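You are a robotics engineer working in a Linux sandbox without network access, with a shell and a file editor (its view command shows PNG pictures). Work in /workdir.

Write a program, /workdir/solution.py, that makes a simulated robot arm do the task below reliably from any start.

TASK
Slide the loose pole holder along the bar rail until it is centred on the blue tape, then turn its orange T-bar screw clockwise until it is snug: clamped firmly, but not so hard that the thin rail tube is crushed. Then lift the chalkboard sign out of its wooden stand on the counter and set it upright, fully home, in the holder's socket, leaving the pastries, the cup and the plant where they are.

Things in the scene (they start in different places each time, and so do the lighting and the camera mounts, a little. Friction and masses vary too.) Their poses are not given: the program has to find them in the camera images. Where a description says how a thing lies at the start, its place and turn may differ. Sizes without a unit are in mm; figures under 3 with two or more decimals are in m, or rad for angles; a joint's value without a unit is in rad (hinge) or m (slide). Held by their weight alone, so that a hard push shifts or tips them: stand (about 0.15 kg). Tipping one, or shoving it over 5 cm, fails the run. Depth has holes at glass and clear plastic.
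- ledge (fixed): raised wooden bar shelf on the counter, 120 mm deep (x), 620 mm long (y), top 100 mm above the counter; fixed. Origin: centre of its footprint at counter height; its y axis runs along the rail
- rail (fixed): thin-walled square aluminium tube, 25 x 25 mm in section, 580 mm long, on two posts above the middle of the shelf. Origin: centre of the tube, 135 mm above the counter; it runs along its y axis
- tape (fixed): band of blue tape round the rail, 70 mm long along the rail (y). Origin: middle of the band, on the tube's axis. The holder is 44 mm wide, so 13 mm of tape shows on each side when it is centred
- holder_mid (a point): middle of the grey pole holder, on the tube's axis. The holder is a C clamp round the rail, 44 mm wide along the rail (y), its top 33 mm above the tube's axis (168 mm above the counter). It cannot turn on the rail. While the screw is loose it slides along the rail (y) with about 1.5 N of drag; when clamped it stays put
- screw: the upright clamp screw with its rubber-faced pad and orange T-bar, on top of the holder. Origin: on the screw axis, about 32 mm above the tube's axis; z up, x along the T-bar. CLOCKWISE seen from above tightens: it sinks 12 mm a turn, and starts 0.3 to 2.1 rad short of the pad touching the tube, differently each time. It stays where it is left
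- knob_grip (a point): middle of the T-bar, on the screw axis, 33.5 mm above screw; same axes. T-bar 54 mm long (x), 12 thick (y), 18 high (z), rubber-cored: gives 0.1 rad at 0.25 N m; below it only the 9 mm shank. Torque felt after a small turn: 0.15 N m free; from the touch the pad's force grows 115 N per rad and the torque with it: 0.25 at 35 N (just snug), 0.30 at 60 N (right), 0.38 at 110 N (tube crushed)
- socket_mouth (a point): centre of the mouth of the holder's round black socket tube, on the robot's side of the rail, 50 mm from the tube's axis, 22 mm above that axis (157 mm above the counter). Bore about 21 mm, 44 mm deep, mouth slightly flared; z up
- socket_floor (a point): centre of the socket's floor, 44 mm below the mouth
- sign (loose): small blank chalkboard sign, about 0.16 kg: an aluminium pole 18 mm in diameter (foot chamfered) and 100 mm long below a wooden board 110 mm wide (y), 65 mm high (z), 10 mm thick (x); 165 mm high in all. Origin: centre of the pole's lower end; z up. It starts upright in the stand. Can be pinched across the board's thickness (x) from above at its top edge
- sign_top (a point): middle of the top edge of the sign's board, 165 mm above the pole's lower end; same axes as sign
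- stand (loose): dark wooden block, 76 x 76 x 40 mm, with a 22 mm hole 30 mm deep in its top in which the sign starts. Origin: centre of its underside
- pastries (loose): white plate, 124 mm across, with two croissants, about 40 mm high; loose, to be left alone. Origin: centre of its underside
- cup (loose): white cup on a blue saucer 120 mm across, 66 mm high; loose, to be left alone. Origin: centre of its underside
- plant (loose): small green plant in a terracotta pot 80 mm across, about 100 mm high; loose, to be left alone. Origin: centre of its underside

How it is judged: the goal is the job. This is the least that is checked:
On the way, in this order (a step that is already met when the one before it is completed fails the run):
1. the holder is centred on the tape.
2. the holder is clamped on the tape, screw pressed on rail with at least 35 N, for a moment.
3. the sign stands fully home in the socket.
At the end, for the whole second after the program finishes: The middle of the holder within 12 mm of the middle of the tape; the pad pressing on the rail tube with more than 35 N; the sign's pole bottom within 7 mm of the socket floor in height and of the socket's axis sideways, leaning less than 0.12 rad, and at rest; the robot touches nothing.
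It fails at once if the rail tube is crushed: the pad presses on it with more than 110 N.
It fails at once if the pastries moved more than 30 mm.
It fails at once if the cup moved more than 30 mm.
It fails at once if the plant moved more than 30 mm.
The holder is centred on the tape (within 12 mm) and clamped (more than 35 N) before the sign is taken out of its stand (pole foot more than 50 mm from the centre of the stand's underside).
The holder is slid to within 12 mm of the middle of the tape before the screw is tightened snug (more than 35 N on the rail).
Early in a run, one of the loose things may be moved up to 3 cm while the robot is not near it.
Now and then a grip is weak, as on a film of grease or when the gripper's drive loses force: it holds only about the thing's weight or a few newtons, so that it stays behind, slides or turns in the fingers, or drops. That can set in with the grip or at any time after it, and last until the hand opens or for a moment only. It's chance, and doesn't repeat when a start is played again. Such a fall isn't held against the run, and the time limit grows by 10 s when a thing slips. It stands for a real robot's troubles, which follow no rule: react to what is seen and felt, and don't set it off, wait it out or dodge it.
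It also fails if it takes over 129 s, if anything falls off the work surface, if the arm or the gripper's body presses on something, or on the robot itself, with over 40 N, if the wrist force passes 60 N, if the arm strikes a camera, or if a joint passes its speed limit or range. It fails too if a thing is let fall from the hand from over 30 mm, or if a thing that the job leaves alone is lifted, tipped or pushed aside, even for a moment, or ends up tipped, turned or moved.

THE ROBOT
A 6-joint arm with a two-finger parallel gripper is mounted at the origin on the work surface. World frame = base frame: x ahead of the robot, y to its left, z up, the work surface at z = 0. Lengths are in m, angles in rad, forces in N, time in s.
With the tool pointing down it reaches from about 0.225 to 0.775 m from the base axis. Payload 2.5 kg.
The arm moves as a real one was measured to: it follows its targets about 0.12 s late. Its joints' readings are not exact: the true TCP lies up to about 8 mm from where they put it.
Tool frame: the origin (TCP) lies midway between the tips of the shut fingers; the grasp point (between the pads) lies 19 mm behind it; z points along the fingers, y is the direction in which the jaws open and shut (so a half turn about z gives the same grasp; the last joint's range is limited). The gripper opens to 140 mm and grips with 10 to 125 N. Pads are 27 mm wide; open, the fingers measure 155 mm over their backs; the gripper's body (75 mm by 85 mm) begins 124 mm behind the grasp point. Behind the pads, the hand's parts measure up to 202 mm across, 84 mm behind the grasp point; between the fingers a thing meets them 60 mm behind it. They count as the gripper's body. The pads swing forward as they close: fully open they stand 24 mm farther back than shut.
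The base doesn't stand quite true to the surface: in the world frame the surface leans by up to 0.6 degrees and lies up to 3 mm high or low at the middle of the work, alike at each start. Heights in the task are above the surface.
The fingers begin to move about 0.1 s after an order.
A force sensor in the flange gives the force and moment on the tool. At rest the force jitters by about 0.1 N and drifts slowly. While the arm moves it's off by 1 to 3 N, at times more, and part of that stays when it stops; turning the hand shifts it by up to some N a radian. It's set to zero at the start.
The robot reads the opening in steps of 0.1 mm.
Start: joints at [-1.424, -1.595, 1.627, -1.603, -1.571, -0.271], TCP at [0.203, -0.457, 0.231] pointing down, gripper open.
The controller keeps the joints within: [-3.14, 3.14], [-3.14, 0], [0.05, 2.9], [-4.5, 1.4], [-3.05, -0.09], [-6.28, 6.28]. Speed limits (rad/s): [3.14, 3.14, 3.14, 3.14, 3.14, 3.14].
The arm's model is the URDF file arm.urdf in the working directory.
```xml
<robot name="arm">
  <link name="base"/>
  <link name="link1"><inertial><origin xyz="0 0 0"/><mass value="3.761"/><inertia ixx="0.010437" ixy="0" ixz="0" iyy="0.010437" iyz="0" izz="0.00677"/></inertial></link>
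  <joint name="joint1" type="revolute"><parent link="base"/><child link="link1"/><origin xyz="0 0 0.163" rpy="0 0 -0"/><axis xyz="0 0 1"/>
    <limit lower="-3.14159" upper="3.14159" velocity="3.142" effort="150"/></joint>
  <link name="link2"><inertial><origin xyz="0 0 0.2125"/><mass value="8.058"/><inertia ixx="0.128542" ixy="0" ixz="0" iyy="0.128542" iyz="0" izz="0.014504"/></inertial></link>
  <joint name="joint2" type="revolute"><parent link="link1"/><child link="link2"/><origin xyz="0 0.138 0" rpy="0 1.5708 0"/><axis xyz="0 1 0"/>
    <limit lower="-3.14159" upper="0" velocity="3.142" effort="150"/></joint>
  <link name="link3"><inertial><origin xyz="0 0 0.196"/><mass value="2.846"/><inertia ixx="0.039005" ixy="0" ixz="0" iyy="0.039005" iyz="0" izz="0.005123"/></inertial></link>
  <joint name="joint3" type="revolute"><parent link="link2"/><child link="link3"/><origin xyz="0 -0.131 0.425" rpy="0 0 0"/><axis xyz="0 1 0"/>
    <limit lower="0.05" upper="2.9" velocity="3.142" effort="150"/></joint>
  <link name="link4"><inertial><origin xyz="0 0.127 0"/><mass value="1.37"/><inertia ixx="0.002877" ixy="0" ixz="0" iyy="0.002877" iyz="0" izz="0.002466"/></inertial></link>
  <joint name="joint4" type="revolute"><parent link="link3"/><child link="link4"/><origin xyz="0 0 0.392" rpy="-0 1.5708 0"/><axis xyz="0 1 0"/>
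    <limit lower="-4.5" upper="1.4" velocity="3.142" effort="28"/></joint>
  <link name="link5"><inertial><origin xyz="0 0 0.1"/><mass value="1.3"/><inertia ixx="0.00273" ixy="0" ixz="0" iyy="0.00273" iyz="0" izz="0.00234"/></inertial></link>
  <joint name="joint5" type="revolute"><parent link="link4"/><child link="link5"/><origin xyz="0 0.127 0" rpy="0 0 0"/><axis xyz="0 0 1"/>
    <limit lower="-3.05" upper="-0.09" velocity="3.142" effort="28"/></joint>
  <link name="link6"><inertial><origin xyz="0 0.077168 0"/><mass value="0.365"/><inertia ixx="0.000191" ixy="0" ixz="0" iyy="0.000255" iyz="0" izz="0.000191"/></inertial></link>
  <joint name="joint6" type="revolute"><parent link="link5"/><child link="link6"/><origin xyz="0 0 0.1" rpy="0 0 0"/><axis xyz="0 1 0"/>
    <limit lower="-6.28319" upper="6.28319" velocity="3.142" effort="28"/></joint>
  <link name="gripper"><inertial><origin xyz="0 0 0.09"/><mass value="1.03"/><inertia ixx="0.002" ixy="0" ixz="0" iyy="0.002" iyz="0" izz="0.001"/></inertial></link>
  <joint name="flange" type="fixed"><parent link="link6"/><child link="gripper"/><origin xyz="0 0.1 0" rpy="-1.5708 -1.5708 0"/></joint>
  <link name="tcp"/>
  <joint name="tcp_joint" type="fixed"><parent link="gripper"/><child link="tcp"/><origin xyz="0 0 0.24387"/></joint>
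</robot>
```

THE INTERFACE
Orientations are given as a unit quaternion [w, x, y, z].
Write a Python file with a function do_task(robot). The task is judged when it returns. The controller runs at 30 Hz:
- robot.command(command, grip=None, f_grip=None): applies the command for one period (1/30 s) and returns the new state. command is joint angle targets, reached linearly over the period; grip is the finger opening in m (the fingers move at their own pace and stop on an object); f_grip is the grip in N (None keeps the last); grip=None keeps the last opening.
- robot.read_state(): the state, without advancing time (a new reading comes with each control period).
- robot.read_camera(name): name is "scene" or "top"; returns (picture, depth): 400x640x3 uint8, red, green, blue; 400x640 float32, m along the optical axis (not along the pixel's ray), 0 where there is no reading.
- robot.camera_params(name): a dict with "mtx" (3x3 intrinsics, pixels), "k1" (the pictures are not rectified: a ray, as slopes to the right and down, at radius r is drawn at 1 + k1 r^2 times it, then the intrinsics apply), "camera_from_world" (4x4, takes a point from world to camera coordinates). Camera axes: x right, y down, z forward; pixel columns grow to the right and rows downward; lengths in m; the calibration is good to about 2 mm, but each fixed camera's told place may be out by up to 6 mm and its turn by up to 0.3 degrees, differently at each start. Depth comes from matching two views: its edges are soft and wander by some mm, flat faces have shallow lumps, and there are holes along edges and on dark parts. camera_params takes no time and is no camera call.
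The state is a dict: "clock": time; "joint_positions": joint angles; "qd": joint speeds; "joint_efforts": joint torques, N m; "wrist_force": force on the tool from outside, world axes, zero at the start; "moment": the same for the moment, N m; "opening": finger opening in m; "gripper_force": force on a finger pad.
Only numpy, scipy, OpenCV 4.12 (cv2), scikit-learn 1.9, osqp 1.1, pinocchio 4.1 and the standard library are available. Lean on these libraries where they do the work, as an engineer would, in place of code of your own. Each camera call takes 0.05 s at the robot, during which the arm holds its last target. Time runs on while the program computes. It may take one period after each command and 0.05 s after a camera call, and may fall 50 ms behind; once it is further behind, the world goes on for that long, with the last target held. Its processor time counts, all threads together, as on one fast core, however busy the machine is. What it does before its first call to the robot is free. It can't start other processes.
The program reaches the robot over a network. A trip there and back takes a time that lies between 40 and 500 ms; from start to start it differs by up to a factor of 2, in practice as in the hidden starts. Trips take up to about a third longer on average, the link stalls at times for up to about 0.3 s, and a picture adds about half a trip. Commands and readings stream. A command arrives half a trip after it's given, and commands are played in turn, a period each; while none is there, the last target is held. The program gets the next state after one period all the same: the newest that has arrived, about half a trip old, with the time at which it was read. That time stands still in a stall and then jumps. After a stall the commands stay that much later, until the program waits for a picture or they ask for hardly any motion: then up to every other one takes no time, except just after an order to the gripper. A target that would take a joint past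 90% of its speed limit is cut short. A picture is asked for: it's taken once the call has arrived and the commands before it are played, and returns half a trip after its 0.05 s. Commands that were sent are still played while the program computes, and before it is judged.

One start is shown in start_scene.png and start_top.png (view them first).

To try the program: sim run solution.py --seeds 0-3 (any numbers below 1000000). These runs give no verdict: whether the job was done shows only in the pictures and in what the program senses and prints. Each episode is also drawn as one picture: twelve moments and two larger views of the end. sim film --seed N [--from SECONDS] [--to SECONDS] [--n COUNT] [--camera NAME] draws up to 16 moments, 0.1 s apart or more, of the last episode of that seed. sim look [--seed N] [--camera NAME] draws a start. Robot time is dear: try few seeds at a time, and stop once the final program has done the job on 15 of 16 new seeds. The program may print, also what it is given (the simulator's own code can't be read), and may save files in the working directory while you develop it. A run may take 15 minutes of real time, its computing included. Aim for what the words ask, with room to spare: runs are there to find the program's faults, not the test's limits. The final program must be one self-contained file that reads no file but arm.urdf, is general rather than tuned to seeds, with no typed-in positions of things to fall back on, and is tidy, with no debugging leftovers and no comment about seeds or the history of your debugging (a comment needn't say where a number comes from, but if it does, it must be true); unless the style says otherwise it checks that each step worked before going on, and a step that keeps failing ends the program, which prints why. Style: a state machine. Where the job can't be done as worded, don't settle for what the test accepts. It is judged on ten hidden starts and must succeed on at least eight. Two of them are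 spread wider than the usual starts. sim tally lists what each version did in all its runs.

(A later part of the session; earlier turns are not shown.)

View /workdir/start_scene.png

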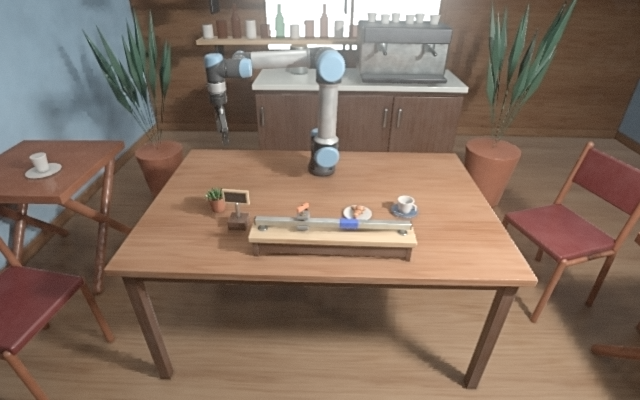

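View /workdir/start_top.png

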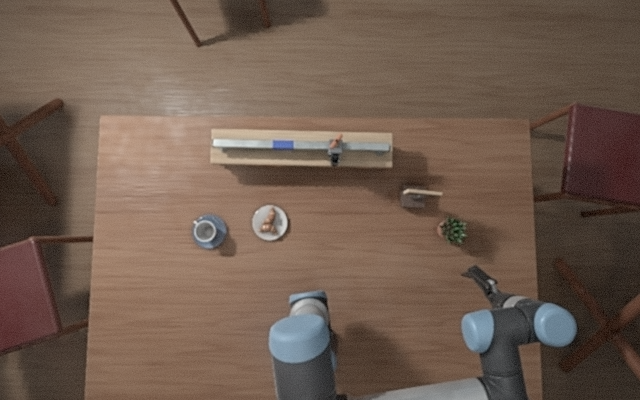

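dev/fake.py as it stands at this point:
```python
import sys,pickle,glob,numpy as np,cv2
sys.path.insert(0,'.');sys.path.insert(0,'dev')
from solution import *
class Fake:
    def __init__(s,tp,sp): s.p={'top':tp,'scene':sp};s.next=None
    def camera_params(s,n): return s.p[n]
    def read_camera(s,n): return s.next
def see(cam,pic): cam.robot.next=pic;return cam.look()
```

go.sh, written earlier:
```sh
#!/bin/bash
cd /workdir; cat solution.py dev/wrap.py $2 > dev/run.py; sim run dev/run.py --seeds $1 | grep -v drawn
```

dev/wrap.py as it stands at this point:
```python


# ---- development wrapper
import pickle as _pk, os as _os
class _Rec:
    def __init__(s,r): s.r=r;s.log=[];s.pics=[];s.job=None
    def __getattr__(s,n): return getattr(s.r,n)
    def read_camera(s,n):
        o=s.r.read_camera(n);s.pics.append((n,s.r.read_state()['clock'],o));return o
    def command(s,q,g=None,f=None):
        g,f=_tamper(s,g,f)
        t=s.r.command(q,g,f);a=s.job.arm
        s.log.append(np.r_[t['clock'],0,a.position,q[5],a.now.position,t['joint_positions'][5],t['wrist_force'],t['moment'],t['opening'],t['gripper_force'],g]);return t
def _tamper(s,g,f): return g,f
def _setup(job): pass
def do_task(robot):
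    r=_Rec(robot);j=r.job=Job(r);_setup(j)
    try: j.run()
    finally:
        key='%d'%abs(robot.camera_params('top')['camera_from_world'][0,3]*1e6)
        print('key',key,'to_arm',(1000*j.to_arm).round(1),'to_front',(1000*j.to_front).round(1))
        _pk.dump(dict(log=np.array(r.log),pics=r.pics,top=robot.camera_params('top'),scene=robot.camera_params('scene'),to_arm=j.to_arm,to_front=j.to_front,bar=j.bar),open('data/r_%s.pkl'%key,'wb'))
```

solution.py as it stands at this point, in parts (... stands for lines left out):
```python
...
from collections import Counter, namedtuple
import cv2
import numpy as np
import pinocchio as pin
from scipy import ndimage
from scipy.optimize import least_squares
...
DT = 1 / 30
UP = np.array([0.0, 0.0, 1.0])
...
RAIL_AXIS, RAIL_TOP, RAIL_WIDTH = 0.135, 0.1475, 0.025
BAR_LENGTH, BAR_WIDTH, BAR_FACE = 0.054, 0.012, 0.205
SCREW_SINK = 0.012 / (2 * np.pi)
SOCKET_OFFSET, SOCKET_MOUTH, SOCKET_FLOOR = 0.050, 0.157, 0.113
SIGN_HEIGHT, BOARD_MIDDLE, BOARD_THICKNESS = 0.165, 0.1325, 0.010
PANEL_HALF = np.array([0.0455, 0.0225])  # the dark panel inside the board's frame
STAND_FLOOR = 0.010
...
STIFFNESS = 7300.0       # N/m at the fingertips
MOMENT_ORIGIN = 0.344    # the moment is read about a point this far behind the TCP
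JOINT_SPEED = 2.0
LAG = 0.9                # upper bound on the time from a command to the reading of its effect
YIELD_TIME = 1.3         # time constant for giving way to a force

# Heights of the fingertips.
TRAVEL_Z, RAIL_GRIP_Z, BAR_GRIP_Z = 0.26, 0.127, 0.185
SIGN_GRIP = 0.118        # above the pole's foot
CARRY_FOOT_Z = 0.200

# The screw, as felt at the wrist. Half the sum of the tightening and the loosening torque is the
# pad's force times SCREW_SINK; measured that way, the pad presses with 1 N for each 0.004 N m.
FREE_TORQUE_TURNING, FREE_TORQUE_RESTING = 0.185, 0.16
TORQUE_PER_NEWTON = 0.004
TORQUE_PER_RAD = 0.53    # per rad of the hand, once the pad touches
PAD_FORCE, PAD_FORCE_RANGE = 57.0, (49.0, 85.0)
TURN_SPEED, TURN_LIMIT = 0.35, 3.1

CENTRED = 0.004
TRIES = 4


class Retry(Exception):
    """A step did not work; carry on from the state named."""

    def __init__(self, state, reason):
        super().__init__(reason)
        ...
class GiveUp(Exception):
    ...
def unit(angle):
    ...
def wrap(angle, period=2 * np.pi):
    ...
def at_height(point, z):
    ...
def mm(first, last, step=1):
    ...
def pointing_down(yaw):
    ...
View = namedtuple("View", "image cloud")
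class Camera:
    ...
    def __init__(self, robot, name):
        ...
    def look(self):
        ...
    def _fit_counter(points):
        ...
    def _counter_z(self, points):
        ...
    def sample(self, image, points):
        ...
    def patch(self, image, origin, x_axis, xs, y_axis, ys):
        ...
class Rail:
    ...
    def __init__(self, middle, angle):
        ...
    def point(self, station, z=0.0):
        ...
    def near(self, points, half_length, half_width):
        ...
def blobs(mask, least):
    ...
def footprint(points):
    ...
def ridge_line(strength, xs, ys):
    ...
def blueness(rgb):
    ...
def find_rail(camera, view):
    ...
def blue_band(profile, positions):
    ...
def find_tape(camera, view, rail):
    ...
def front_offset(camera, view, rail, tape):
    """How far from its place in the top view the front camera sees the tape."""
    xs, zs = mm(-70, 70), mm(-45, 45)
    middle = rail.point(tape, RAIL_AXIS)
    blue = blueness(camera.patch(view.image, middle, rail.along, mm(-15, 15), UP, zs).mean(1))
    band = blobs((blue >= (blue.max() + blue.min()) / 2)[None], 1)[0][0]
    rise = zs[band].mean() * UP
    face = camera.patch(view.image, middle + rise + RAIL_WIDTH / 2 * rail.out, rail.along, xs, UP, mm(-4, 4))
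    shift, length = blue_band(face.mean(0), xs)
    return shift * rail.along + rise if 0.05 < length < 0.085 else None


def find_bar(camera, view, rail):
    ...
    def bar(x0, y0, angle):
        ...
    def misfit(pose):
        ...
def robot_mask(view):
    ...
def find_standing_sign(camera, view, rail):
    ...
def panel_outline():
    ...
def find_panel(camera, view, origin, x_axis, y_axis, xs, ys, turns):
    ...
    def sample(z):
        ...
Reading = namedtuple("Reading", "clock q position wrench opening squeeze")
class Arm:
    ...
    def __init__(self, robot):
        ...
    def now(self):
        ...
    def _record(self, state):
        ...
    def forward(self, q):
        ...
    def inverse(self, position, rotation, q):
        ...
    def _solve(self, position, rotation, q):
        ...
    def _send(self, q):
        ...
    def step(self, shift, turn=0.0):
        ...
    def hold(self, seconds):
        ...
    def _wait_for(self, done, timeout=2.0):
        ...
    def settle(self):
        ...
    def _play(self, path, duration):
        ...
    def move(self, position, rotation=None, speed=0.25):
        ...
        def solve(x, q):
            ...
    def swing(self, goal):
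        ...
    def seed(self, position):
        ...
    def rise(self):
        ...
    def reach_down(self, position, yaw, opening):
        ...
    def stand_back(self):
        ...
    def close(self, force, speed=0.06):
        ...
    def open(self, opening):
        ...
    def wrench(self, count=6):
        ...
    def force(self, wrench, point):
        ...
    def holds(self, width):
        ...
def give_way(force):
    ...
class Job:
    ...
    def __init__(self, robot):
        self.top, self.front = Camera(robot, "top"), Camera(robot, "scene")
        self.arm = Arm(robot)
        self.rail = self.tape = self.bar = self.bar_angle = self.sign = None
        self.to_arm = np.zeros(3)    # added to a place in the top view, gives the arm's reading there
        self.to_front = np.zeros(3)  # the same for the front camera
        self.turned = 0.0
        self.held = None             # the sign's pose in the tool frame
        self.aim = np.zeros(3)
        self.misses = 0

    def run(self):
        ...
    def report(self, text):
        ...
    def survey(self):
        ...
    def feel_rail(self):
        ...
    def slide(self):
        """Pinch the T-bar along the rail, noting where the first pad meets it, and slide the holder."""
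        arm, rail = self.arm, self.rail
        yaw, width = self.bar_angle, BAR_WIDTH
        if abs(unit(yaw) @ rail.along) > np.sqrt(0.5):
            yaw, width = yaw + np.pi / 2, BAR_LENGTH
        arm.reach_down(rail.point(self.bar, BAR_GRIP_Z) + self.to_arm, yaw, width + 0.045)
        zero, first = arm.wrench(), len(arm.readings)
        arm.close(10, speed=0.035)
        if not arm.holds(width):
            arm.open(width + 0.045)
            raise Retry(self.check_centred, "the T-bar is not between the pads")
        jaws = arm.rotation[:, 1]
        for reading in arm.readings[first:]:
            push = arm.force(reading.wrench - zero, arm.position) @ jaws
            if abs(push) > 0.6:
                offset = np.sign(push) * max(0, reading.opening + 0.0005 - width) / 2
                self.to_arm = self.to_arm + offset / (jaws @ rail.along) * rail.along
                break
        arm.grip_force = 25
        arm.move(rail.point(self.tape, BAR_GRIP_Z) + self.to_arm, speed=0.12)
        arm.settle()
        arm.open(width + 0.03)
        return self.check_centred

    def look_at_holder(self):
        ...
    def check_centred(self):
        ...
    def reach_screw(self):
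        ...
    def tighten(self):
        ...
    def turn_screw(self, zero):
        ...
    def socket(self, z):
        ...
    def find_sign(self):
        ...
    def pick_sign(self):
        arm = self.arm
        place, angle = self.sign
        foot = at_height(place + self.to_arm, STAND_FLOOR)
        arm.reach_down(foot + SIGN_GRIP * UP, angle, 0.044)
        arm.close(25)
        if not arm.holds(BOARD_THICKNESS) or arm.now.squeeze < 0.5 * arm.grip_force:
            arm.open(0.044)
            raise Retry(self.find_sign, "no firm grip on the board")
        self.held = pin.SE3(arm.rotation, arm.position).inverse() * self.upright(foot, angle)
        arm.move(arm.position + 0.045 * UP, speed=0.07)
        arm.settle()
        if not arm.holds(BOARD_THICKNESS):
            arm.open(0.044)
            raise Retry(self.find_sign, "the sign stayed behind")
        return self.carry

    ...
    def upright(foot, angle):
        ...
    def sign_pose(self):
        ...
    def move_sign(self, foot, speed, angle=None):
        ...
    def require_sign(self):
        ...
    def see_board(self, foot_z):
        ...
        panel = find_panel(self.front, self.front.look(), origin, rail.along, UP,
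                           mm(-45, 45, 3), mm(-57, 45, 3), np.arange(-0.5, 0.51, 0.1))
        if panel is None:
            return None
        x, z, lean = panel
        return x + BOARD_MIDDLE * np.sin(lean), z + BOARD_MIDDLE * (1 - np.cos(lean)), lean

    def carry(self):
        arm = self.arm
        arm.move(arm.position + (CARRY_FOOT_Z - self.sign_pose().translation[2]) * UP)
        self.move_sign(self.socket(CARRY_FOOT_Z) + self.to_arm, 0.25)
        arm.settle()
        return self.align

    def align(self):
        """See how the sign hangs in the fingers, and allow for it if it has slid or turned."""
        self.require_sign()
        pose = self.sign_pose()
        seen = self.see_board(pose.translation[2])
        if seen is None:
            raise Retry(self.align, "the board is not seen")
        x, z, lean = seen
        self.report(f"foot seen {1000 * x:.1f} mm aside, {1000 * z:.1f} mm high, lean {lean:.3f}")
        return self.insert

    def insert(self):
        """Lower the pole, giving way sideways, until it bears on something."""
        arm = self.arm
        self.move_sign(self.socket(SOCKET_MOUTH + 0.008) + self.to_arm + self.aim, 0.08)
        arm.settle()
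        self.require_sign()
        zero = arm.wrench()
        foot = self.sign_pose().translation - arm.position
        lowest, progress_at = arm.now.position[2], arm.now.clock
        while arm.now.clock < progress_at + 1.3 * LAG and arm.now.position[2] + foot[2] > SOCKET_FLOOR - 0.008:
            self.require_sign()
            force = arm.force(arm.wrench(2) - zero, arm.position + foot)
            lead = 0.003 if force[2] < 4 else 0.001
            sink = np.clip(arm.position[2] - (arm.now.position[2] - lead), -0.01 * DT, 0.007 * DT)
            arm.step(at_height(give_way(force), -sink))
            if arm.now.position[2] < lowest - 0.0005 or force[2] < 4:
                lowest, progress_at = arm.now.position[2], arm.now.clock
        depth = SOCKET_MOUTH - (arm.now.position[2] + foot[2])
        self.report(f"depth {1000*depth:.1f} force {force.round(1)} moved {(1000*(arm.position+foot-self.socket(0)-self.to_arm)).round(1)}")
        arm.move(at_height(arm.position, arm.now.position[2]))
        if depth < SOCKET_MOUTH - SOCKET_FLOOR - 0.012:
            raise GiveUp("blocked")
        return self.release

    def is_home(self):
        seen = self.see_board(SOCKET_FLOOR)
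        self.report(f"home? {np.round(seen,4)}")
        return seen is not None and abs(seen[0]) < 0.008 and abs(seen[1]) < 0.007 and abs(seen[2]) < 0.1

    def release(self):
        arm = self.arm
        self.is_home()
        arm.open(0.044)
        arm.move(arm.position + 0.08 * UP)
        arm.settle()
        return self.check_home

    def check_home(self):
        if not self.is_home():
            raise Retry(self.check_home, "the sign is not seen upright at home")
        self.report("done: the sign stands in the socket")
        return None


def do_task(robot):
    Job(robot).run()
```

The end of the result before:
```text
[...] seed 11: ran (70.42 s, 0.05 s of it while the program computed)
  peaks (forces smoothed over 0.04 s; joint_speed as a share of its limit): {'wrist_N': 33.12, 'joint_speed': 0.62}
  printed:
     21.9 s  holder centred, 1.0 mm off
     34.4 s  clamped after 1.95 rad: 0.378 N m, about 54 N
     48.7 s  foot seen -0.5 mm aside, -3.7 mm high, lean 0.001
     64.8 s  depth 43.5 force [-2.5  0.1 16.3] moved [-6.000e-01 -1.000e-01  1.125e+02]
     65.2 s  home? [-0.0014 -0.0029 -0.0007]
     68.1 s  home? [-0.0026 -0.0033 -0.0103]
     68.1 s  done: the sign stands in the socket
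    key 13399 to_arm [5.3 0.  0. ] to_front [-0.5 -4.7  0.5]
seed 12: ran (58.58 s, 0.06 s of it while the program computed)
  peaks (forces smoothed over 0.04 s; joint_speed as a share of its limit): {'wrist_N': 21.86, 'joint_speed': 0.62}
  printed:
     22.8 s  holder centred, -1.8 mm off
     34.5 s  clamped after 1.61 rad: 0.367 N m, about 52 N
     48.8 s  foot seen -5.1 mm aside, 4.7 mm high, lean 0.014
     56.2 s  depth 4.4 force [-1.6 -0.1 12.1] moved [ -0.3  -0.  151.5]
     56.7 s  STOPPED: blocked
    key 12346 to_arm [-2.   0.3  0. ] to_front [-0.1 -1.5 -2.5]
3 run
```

```bash
cd /workdir; cat > dev/p3.py <<'E'
from fake import *
R=[]
for key in sys.argv[1:]:
    d=pickle.load(open('data/r_%s.pkl'%key,'rb'));r=Fake(d['top'],d['scene']);T,S=Camera(r,'top'),Camera(r,'scene')
    tp=[p[2] for p in d['pics'] if p[0]=='top'];sp=[p[2] for p in d['pics'] if p[0]=='scene']
    v=see(T,tp[0]);rail=find_rail(T,v);tape=find_tape(T,v,rail);s0=see(S,sp[0]);off=front_offset(S,s0,rail,tape)
    v=see(T,tp[-1]);sg=find_standing_sign(T,v,rail);print(sg,find_standing_sign(T,see(T,tp[0]),rail),T.counter,S.counter)
    r_=mm(-80,80)
    q=T.patch(v.image,sg[0]+UP*.175,unit(sg[1]),r_,unit(sg[1]+np.pi/2),r_);q[75:86:10,25:136:5]=(255,0,0)
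    a=S.patch(s0.image,rail.point(tape,.135)+off,rail.along,r_,UP,r_[::-1]);a[80,::4]=(255,0,0)
    b=S.patch(see(S,sp[1]).image,rail.point(tape,.2+.1325)-.045*rail.out+off,rail.along,r_,UP,r_[::-1]);b[[58,80,102],::4]=(255,0,0);b[::4,[35,80,125]]=(255,0,0)
    R.append(np.hstack([q,a,b]))
cv2.imwrite('dev/t.png',cv2.resize(np.vstack(R)[...,::-1].clip(0,255),None,fx=2.5,fy=2.5))
E
python3 dev/p3.py 28157 13399 12346; python3 dev/plot.py data/r_13399.pkl dev/s.png
```

View /workdir/dev/t.png

View /workdir/dev/s.png

```text
(array([0.47485889, 0.28864404, 0.        ]), np.float64(2.3767697517748965)) (array([0.47516906, 0.28828953, 0.        ]), np.float64(2.3751126414091552)) [-0.00426109 -0.00281385 -0.00399351] [-0.00085195 -0.00479996 -0.00562058]
(array([0.36254817, 0.23494255, 0.        ]), np.float64(1.5381085482523766)) (array([0.36258265, 0.23545341, 0.        ]), np.float64(1.5375569931605386)) [-0.00580374 -0.00751291  0.00109021] [-0.00645991 -0.00725851  0.00160841]
(array([ 0.39326417, -0.17727389,  0.        ]), np.float64(1.7376632880541205)) (array([ 0.39323844, -0.17735783,  0.        ]), np.float64(1.7363534104768932)) [-0.00073015 -0.00333944 -0.00093118] [ 0.0011389  -0.01010136 -0.01066487]
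[ WARN:0@0.672] global loadsave.cpp:1063 imwrite_ Unsupported depth image for selected encoder is fallbacked to CV_8U.
```

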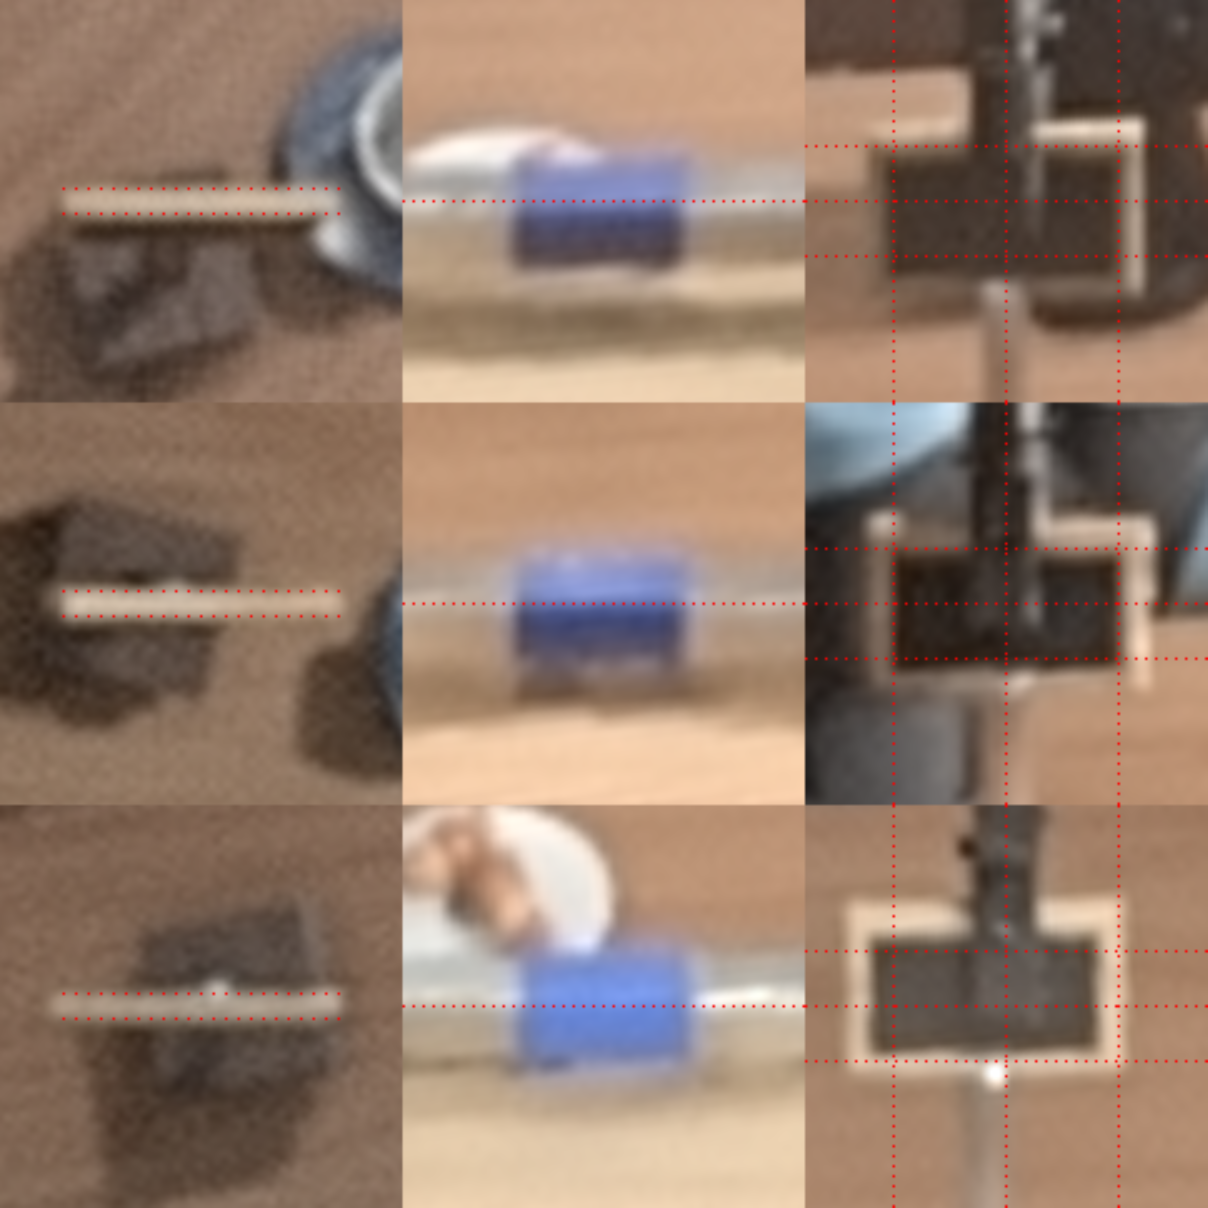

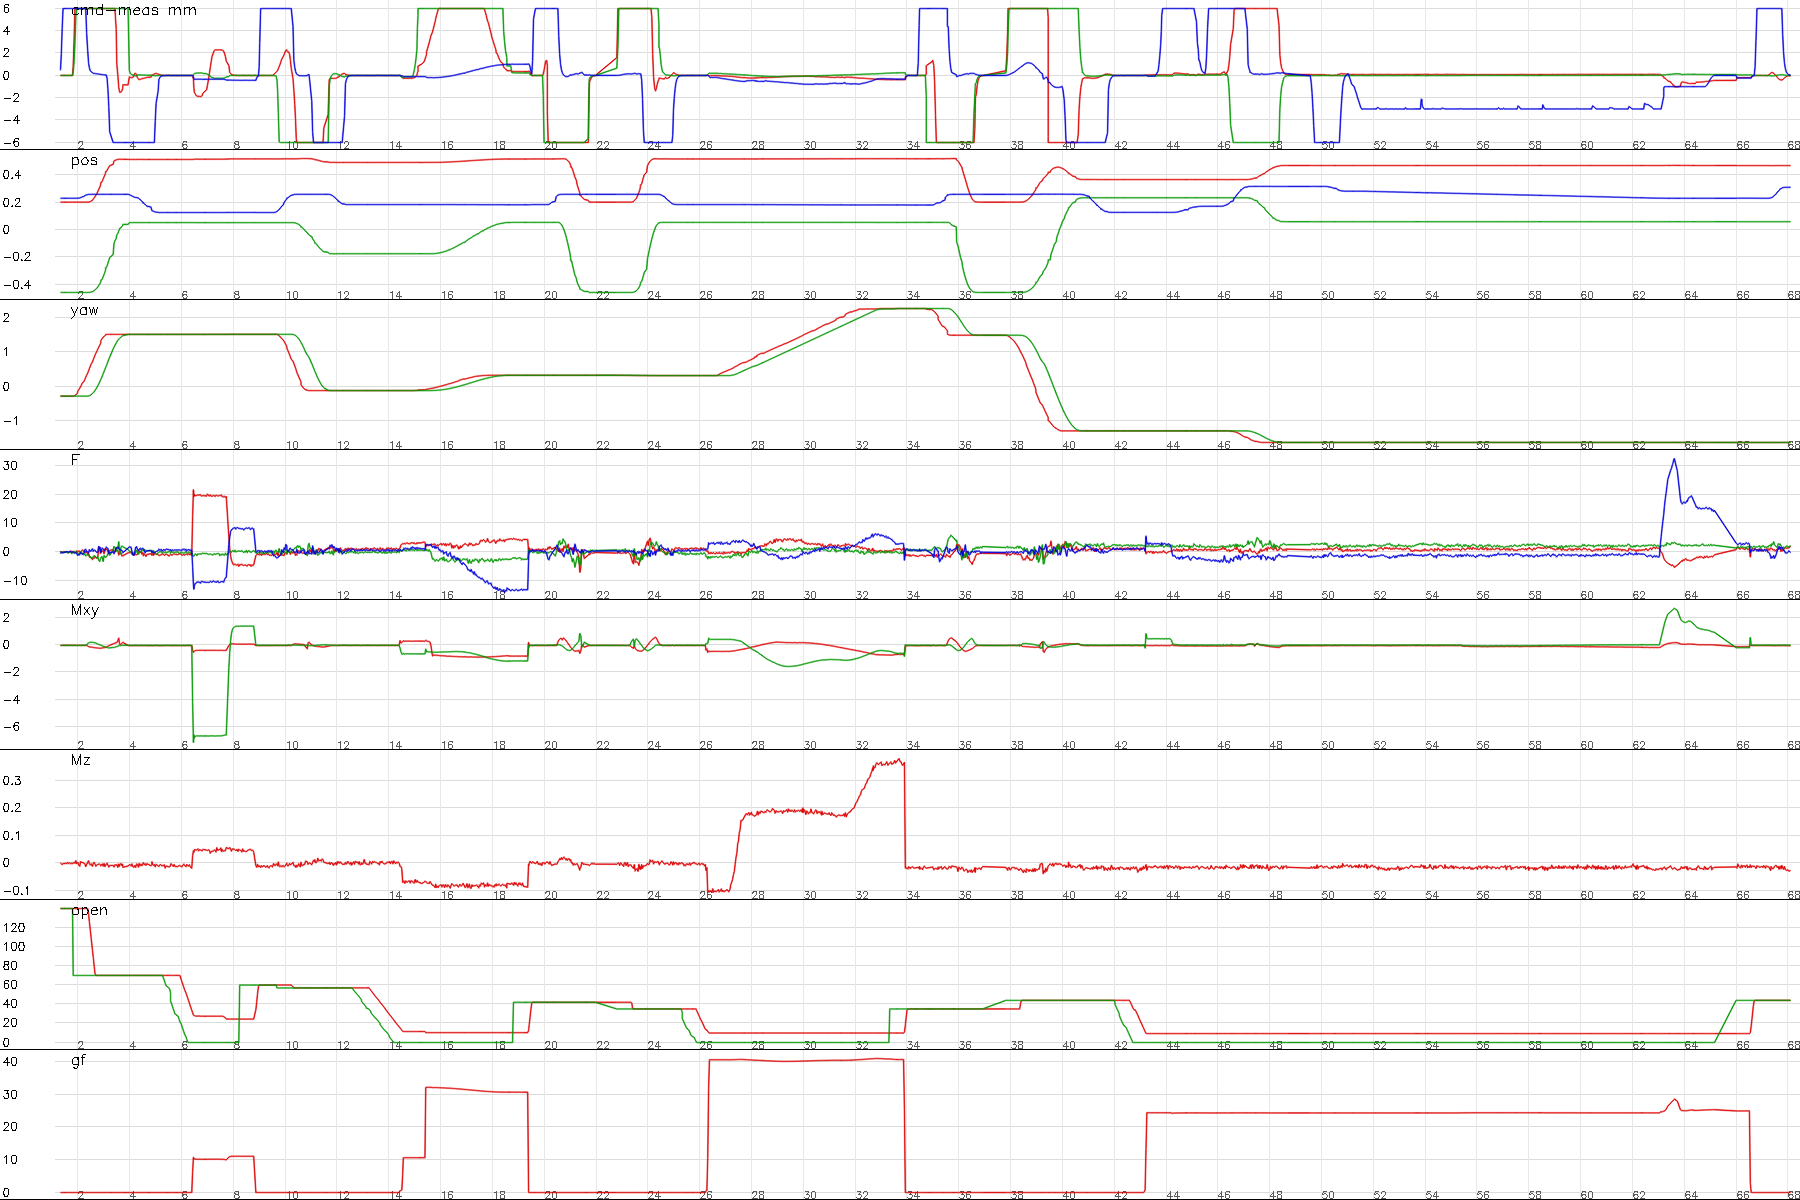

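```bash
cd /workdir; python3 - <<'E'
s=open('solution.py').read()
a=s.index("    xs, zs = mm(-70, 70), mm(-45, 45)");b=s.index("    face = camera.patch")
s=s[:a]+'''    xs, zs = mm(-70, 70), mm(-60, 60)
    middle = rail.point(tape, RAIL_AXIS)
    sight = camera.eye - middle
    half_height = round(500 * RAIL_WIDTH * (1 + sight[2] / (sight @ rail.out)))
    blue = blueness(camera.patch(view.image, middle, rail.along, mm(-15, 15), UP, zs).mean(1))
    edges = ndimage.gaussian_filter1d(blue, 2, order=1)
    rows = np.flatnonzero(abs(zs) < 0.025)
    rise = zs[rows[np.argmax(edges[rows - half_height] - edges[rows + half_height])]] * UP
'''+s[b:]
s=s.replace("        arm.grip_force = 25\n","")
s=s.replace('''        arm.move(arm.position + 0.045 * UP, speed=0.07)
        arm.settle()
        if not arm.holds(BOARD_THICKNESS):
            arm.open(0.044)
            raise Retry(self.find_sign, "the sign stayed behind")
        return self.carry
''','''        return self.carry
''')
a=s.index("    def carry(self)");b=s.index("    def is_home")
s=s[:a]+'''    def carry(self):
        arm = self.arm
        arm.move(arm.position + (CARRY_FOOT_Z - self.sign_pose().translation[2]) * UP, speed=0.15)
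        self.require_sign()
        self.move_sign(self.socket(CARRY_FOOT_Z) + self.to_arm, 0.25)
        return self.align

    def align(self):
        """See how the sign hangs in the fingers, and allow for it."""
        arm = self.arm
        arm.settle()
        self.require_sign()
        pose = self.sign_pose()
        seen = self.see_board(pose.translation[2])
        if seen is None:
            raise Retry(self.align, "the board is not seen")
        aside, high, lean = seen
        self.report(f"foot seen {1000 * aside:.1f} mm aside, {1000 * high:.1f} mm high, lean {lean:.3f}")
        if abs(lean) < 0.03:  # within the picture's noise
            aside, lean = aside - BOARD_MIDDLE * lean / 2, lean / 2
        believed = (pose.translation - self.socket(0) - self.to_arm) @ self.rail.along
        foot = pose.translation + (aside - believed) * self.rail.along + high * UP
        self.held = pin.SE3(arm.rotation, arm.position).inverse() * pin.SE3(
            pin.exp3(lean * self.rail.out) @ pose.rotation, foot)
        if abs(lean) > 0.04:
            self.move_sign(self.socket(max(foot[2], SOCKET_MOUTH + 0.02)) + self.to_arm, 0.08)
            raise Retry(self.align, f"the sign has turned {lean:.2f} rad in the fingers")
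        return self.insert

    def insert(self):
        """Lower the pole into the socket; if it lands on the rim, try beside that spot."""
        arm = self.arm
        along, out = SEARCH[self.misses]
        aim = self.socket(SOCKET_MOUTH + 0.007) + self.to_arm + along * self.rail.along + out * self.rail.out
        self.move_sign(aim, 0.08)
        arm.settle()
        foot_z = self.lower_sign()
        self.report(f"DBG floor {1000*(foot_z-SOCKET_FLOOR):.1f} moved {(1000*(self.sign_pose().translation-aim)).round(1)}")
        if foot_z < SOCKET_FLOOR + 0.012:
            arm.move(at_height(arm.position, arm.now.position[2]))
            return self.release
        arm.grip_force = SIGN_SQUEEZE
        arm.move(arm.position + (SOCKET_MOUTH + 0.015 - foot_z) * UP, speed=0.05)
        self.misses += 1
        if self.misses == len(SEARCH):
            raise GiveUp("the pole does not enter the socket")
        self.report("the pole landed on the rim")
        return self.align

    def lower_sign(self):
        """Descend, giving way sideways, until the pole bears on something. Returns the foot's height."""
        arm = self.arm
        zero, foot = arm.wrench(), self.sign_pose().translation - arm.position
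        mark, moving_at = np.inf, arm.now.clock
        while True:
            self.require_sign()
            foot_z = arm.now.position[2] + foot[2]
            force = arm.force(arm.wrench(2) - zero, arm.position + foot)
            bearing = force[2] > 4
            if not bearing or foot_z < mark - 0.0005:
                mark, moving_at = foot_z, arm.now.clock
            at_floor = foot_z < SOCKET_FLOOR + (0.008 if bearing else -0.008)
            if at_floor or arm.now.clock > moving_at + 1.5 * LAG:
                return foot_z
            lowest = foot_z - (0.001 if bearing else 0.0022)
            if foot_z < SOCKET_MOUTH - 0.009 and not bearing:
                arm.grip_force = 10  # in the bore: a light grip lets the board slide rather than jam
                lowest = min(lowest, max(foot_z - 0.008, SOCKET_FLOOR + 0.005))
            sink = np.clip(arm.position[2] + foot[2] - lowest, -0.01 * DT, 0.015 * DT)
            arm.step(at_height(give_way(force), -sink))

'''+s[b:]
s=s.replace("arm.close(25)","arm.close(SIGN_SQUEEZE)").replace("CARRY_FOOT_Z = 0.200\n","CARRY_FOOT_Z = 0.200\nSIGN_SQUEEZE = 25.0\n")
s=s.replace("CENTRED = 0.004\n","CENTRED = 0.004\nSEARCH = 0.004 * np.array([(0, 0), (1, 0), (-1, 0), (0, 1), (0, -1), (1, 1), (-1, -1), (1, -1), (-1, 1)])\n").replace("        self.aim = np.zeros(3)\n","")
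open('solution.py','w').write(s)
E
cat > dev/p4.py <<'E'
from fake import *
for key in sys.argv[1:]:
    d=pickle.load(open('data/r_%s.pkl'%key,'rb'));r=Fake(d['top'],d['scene']);T,S=Camera(r,'top'),Camera(r,'scene')
    tp=[p[2] for p in d['pics'] if p[0]=='top'];sp=[p[2] for p in d['pics'] if p[0]=='scene']
    v=see(T,tp[0]);rail=find_rail(T,v);tape=find_tape(T,v,rail);off=front_offset(S,see(S,sp[0]),rail,tape)
    print(key,off.round(4),find_panel(S,see(S,sp[-1]),rail.point(d['bar'],.113+BOARD_MIDDLE)-.045*rail.out+off,rail.along,UP,mm(-45,45,3),mm(-57,45,3),np.arange(-.5,.51,.1)))
E
python3 dev/p4.py 28157 13399 12346; dev/go.sh 12-17
```

```text
28157 [0.0006 0.0069 0.008 ] (np.float64(-0.0006957882244078073), np.float64(-0.007450215355993386), np.float64(-0.008743774800416729))
13399 [-0.0005 -0.0047  0.002 ] (np.float64(-0.0012854035956187742), np.float64(-0.004817139034669207), np.float64(-0.009382733134887092))
12346 [-0.0001 -0.0015 -0.003 ] None
seed 12: ran (66.28 s, 0.06 s of it while the program computed)
  peaks (forces smoothed over 0.04 s; joint_speed as a share of its limit): {'wrist_N': 21.86, 'joint_speed': 0.62}
  printed:
     22.9 s  holder centred, -2.1 mm off
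     34.6 s  clamped after 1.62 rad: 0.367 N m, about 52 N
     48.1 s  foot seen -4.5 mm aside, 5.2 mm high, lean 0.015
     60.3 s  DBG floor 1.6 moved [ -0.    0.1 -51.6]
     60.7 s  home? [-0.0005  0.0013 -0.0033]
     63.9 s  home? [-0.0015  0.0002 -0.0145]
     63.9 s  done: the sign stands in the socket
    key 12346 to_arm [-2.   0.4  0. ] to_front [-0.1 -1.5 -3. ]
seed 13: ran (58.61 s, 0.06 s of it while the program computed)
  peaks (forces smoothed over 0.04 s; joint_speed as a share of its limit): {'wrist_N': 22.63, 'joint_speed': 0.62}
  printed:
     20.0 s  holder centred, -2.7 mm off
     31.0 s  clamped after 1.31 rad: 0.386 N m, about 57 N
     44.3 s  foot seen -1.5 mm aside, 1.2 mm high, lean -0.004
     53.9 s  DBG floor -2.9 moved [ -0.  -0. -56.]
     54.3 s  home? [-0.0008 -0.002  -0.0069]
     56.7 s  home? [ 0.001  -0.0039 -0.0017]
     56.7 s  done: the sign stands in the socket
    key 5977 to_arm [-4.1  2.1  0. ] to_front [-0.  -0.6  7. ]
seed 14: ran (64.13 s, 0.06 s of it while the program computed)
  peaks (forces smoothed over 0.04 s; joint_speed as a share of its limit): {'wrist_N': 18.85, 'joint_speed': 0.63}
  printed:
     20.5 s  holder centred, -1.0 mm off
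     33.2 s  clamped after 2.07 rad: 0.395 N m, about 59 N
     46.9 s  foot seen -1.3 mm aside, -1.5 mm high, lean 0.004
     58.7 s  DBG floor -0.4 moved [  0.1  -0.1 -53.5]
     59.0 s  home? [-0.0004 -0.0006 -0.0065]
     61.9 s  home? [-0.0022 -0.002  -0.0071]
     61.9 s  done: the sign stands in the socket
    key 20506 to_arm [ 3.1 -3.1  0. ] to_front [ 0.2 -1.7 -3. ]
seed 15: ran (53.05 s, 0.05 s of it while the program computed)
  peaks (forces smoothed over 0.04 s; joint_speed as a share of its limit): {'wrist_N': 13.24, 'joint_speed': 0.63}
  printed:
     18.8 s  holder centred, -0.7 mm off
     28.5 s  clamped after 1.20 rad: 0.377 N m, about 54 N
     39.3 s  foot seen -0.2 mm aside, -2.7 mm high, lean -0.000
     48.4 s  DBG floor -2.3 moved [  0.   -0.  -55.4]
     48.8 s  home? [-0.0049 -0.002  -0.037 ]
     51.1 s  home? [ 0.0004 -0.0046  0.0149]
     51.1 s  done: the sign stands in the socket
    key 5832 to_arm [-0.2 -0.5  0. ] to_front [0.1 0.9 1. ]
seed 16: ran (59.13 s, 0.05 s of it while the program computed)
  peaks (forces smoothed over 0.04 s; joint_speed as a share of its limit): {'wrist_N': 18.37, 'joint_speed': 0.62}
  printed:
     20.4 s  holder centred, 0.3 mm off
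     31.2 s  clamped after 1.30 rad: 0.368 N m, about 52 N
     43.0 s  foot seen 2.2 mm aside, 6.2 mm high, lean 0.019
     53.5 s  DBG floor 4.4 moved [  0.   -0.5 -48.5]
     53.9 s  home? [-0.0007  0.0045 -0.0043]
     56.8 s  home? [-0.0018  0.004  -0.0138]
     56.8 s  done: the sign stands in the socket
    key 17552 to_arm [1.8 7.3 0. ] to_front [ 0.5 12.6 -4. ]
seed 17: ran (63.37 s, 0.06 s of it while the program computed)
  peaks (forces smoothed over 0.04 s; joint_speed as a share of its limit): {'wrist_N': 21.61, 'joint_speed': 0.63}
  printed:
     20.0 s  holder centred, -1.4 mm off
     31.8 s  clamped after 1.70 rad: 0.408 N m, about 62 N
     44.9 s  foot seen -2.1 mm aside, -7.8 mm high, lean 0.003
     56.3 s  DBG floor -7.7 moved [ -0.    0.2 -60.8]
     56.7 s  home? [-0.0001 -0.009  -0.0026]
     59.5 s  home? [ 0.0008 -0.0092  0.0042]
     59.5 s  check_home: the sign is not seen upright at home; going to check_home
     59.5 s  home? [ 0.0004 -0.0092  0.0019]
     59.5 s  check_home: the sign is not seen upright at home; going to check_home
     59.5 s  home? [ 0.0004 -0.0094  0.0043]
     59.5 s  check_home: the sign is not seen upright at home; going to check_home
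     59.5 s  home? [ 0.0011 -0.0093  0.008 ]
     59.5 s  STOPPED: check_home keeps failing: the sign is not seen upright at home
    key 9468 to_arm [ 4.4 -3.1  0. ] to_front [-0.2 -7.1  1. ]
6 run
```

```bash
cd /workdir; cat > dev/p4.py <<'E'
from fake import *
R=[]
for key in sys.argv[1:]:
    d=pickle.load(open('data/r_%s.pkl'%key,'rb'));r=Fake(d['top'],d['scene']);T,S=Camera(r,'top'),Camera(r,'scene')
    tp=[p[2] for p in d['pics'] if p[0]=='top'];sp=[p[2] for p in d['pics'] if p[0]=='scene']
    v=see(T,tp[0]);rail=find_rail(T,v);tape=find_tape(T,v,rail);s0=see(S,sp[0]);off=front_offset(S,s0,rail,tape);s1=see(S,sp[-1])
    p=find_panel(S,s1,rail.point(d['bar'],.113+BOARD_MIDDLE)-.045*rail.out+off,rail.along,UP,mm(-45,45,3),mm(-57,45,3),np.arange(-.5,.51,.1))
    print(key,off.round(4),np.round(p,4))
    off=off+p[1]*UP
    a=S.patch(s0.image,rail.point(tape,.135)+off,rail.along,mm(-55,55),UP,mm(-110,50)[::-1]);bl=blueness(a);a[50,::4]=(255,0,0)
    b=S.patch(s1.image,rail.point(d['bar'],.2455)-.045*rail.out+off,rail.along,mm(-55,55),UP,mm(-110,50)[::-1]);b[[28,50,72],::4]=(255,0,0)
    R.append(np.vstack([a,np.repeat((128+bl*500)[...,None],3,-1),b]))
cv2.imwrite('dev/t.png',cv2.resize(np.hstack(R)[...,::-1].clip(0,255).astype(np.uint8),None,fx=2.2,fy=2.2))
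E
python3 dev/p4.py 28157 13399 12346 5977 20506 5832 17552 9468
```

View /workdir/dev/t.png

```text
28157 [0.0006 0.0069 0.008 ] [-0.0007 -0.0075 -0.0087]
13399 [-0.0005 -0.0047  0.002 ] [-0.0013 -0.0048 -0.0094]
12346 [-0.0001 -0.0015 -0.003 ] [ 0.0004  0.0002 -0.0145]
5977 [-0.     -0.0006  0.007 ] [ 0.0012 -0.0039 -0.0017]
20506 [ 0.0002 -0.0017 -0.003 ] [-0.0013 -0.002  -0.0071]
5832 [0.0001 0.0009 0.001 ] [-0.0016 -0.0046  0.0149]
17552 [ 0.0005  0.0126 -0.004 ] [ 0.      0.004  -0.0138]
9468 [-0.0002 -0.0071  0.001 ] [ 0.     -0.0093  0.008 ]
```

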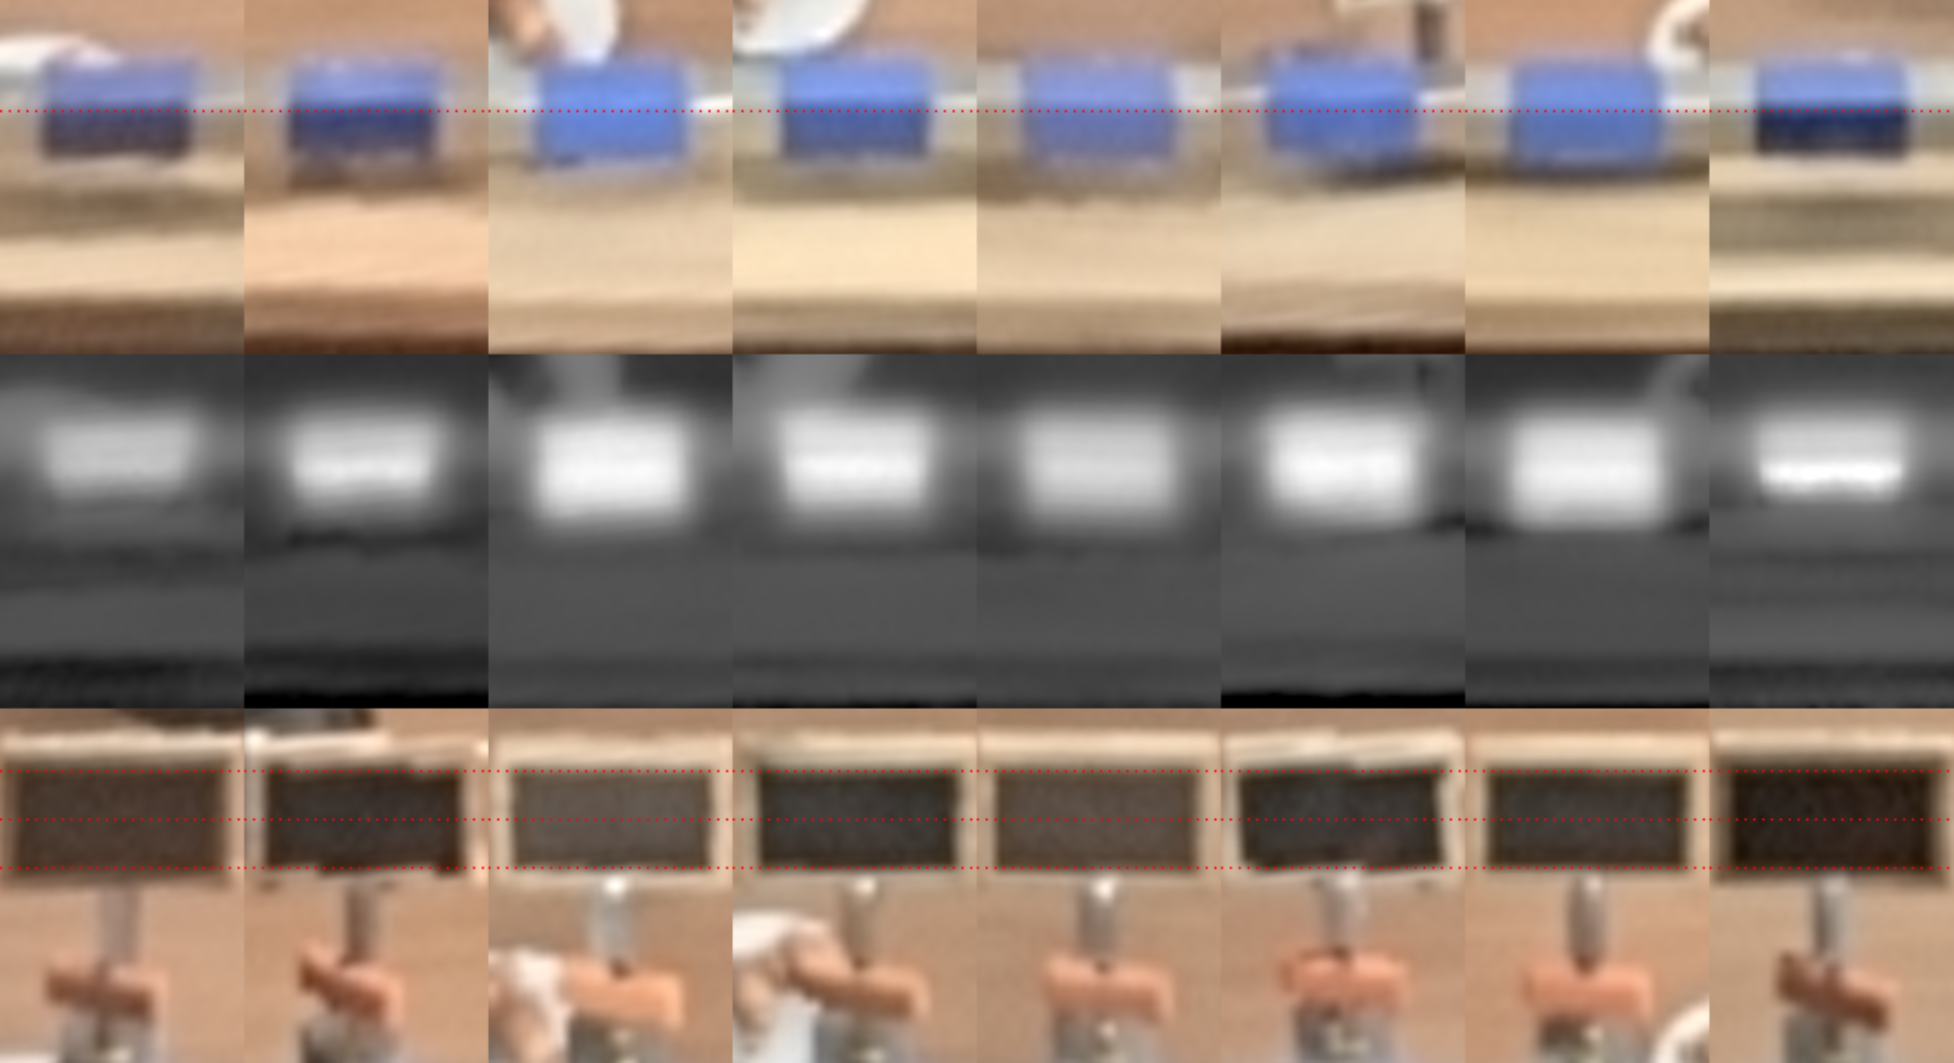

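```bash
cd /workdir; python3 - <<'E'
s=open('solution.py').read()
a=s.index("    half_height = round(");b=s.index("    face = camera.patch")
s=s[:a]+'''    half_height = RAIL_WIDTH / 2 * (1 + sight[2] / (sight @ rail.out))
    column = camera.patch(view.image, middle, rail.along, mm(-18, 18), UP, zs).mean(1)
    fading = np.clip(-np.gradient(column[:, 2] - column[:, 0]), 0, None) ** 2 * (zs > 0) + 1e-12
    rise = (fading @ zs / fading.sum() - half_height) * UP  # from the upper edge, which is not shaded
'''+s[b:]
s=s.replace('''        if abs(lean) < 0.03:  # within the picture's noise
            aside, lean = aside - BOARD_MIDDLE * lean / 2, lean / 2
''','''        if abs(lean) < 0.045:  # mostly the picture's noise
            aside, lean = aside - 0.7 * lean * BOARD_MIDDLE, 0.3 * lean
''')
open('solution.py','w').write(s)
E
python3 dev/p4.py 28157 13399 12346 5977 20506 5832 17552 9468
```

```text
28157 [0.0006 0.0066 0.0032] [-0.0004 -0.0026 -0.0093]
13399 [-0.0005 -0.0047 -0.0001] [-0.0012 -0.0027 -0.0091]
12346 [-0.0001 -0.0015 -0.002 ] [ 0.0003 -0.0008 -0.0142]
5977 [-0.     -0.0006  0.0054] [ 0.0012 -0.0023 -0.0018]
20506 [ 0.0002 -0.0017 -0.0032] [-0.0013 -0.0018 -0.0073]
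5832 [0.0001 0.001  0.0002] [-0.0017 -0.0038  0.0149]
17552 [0.0005 0.0125 0.002 ] [ 0.0001 -0.002  -0.0135]
9468 [-0.0002 -0.007  -0.0062] [-0.0001 -0.0021  0.0081]
```

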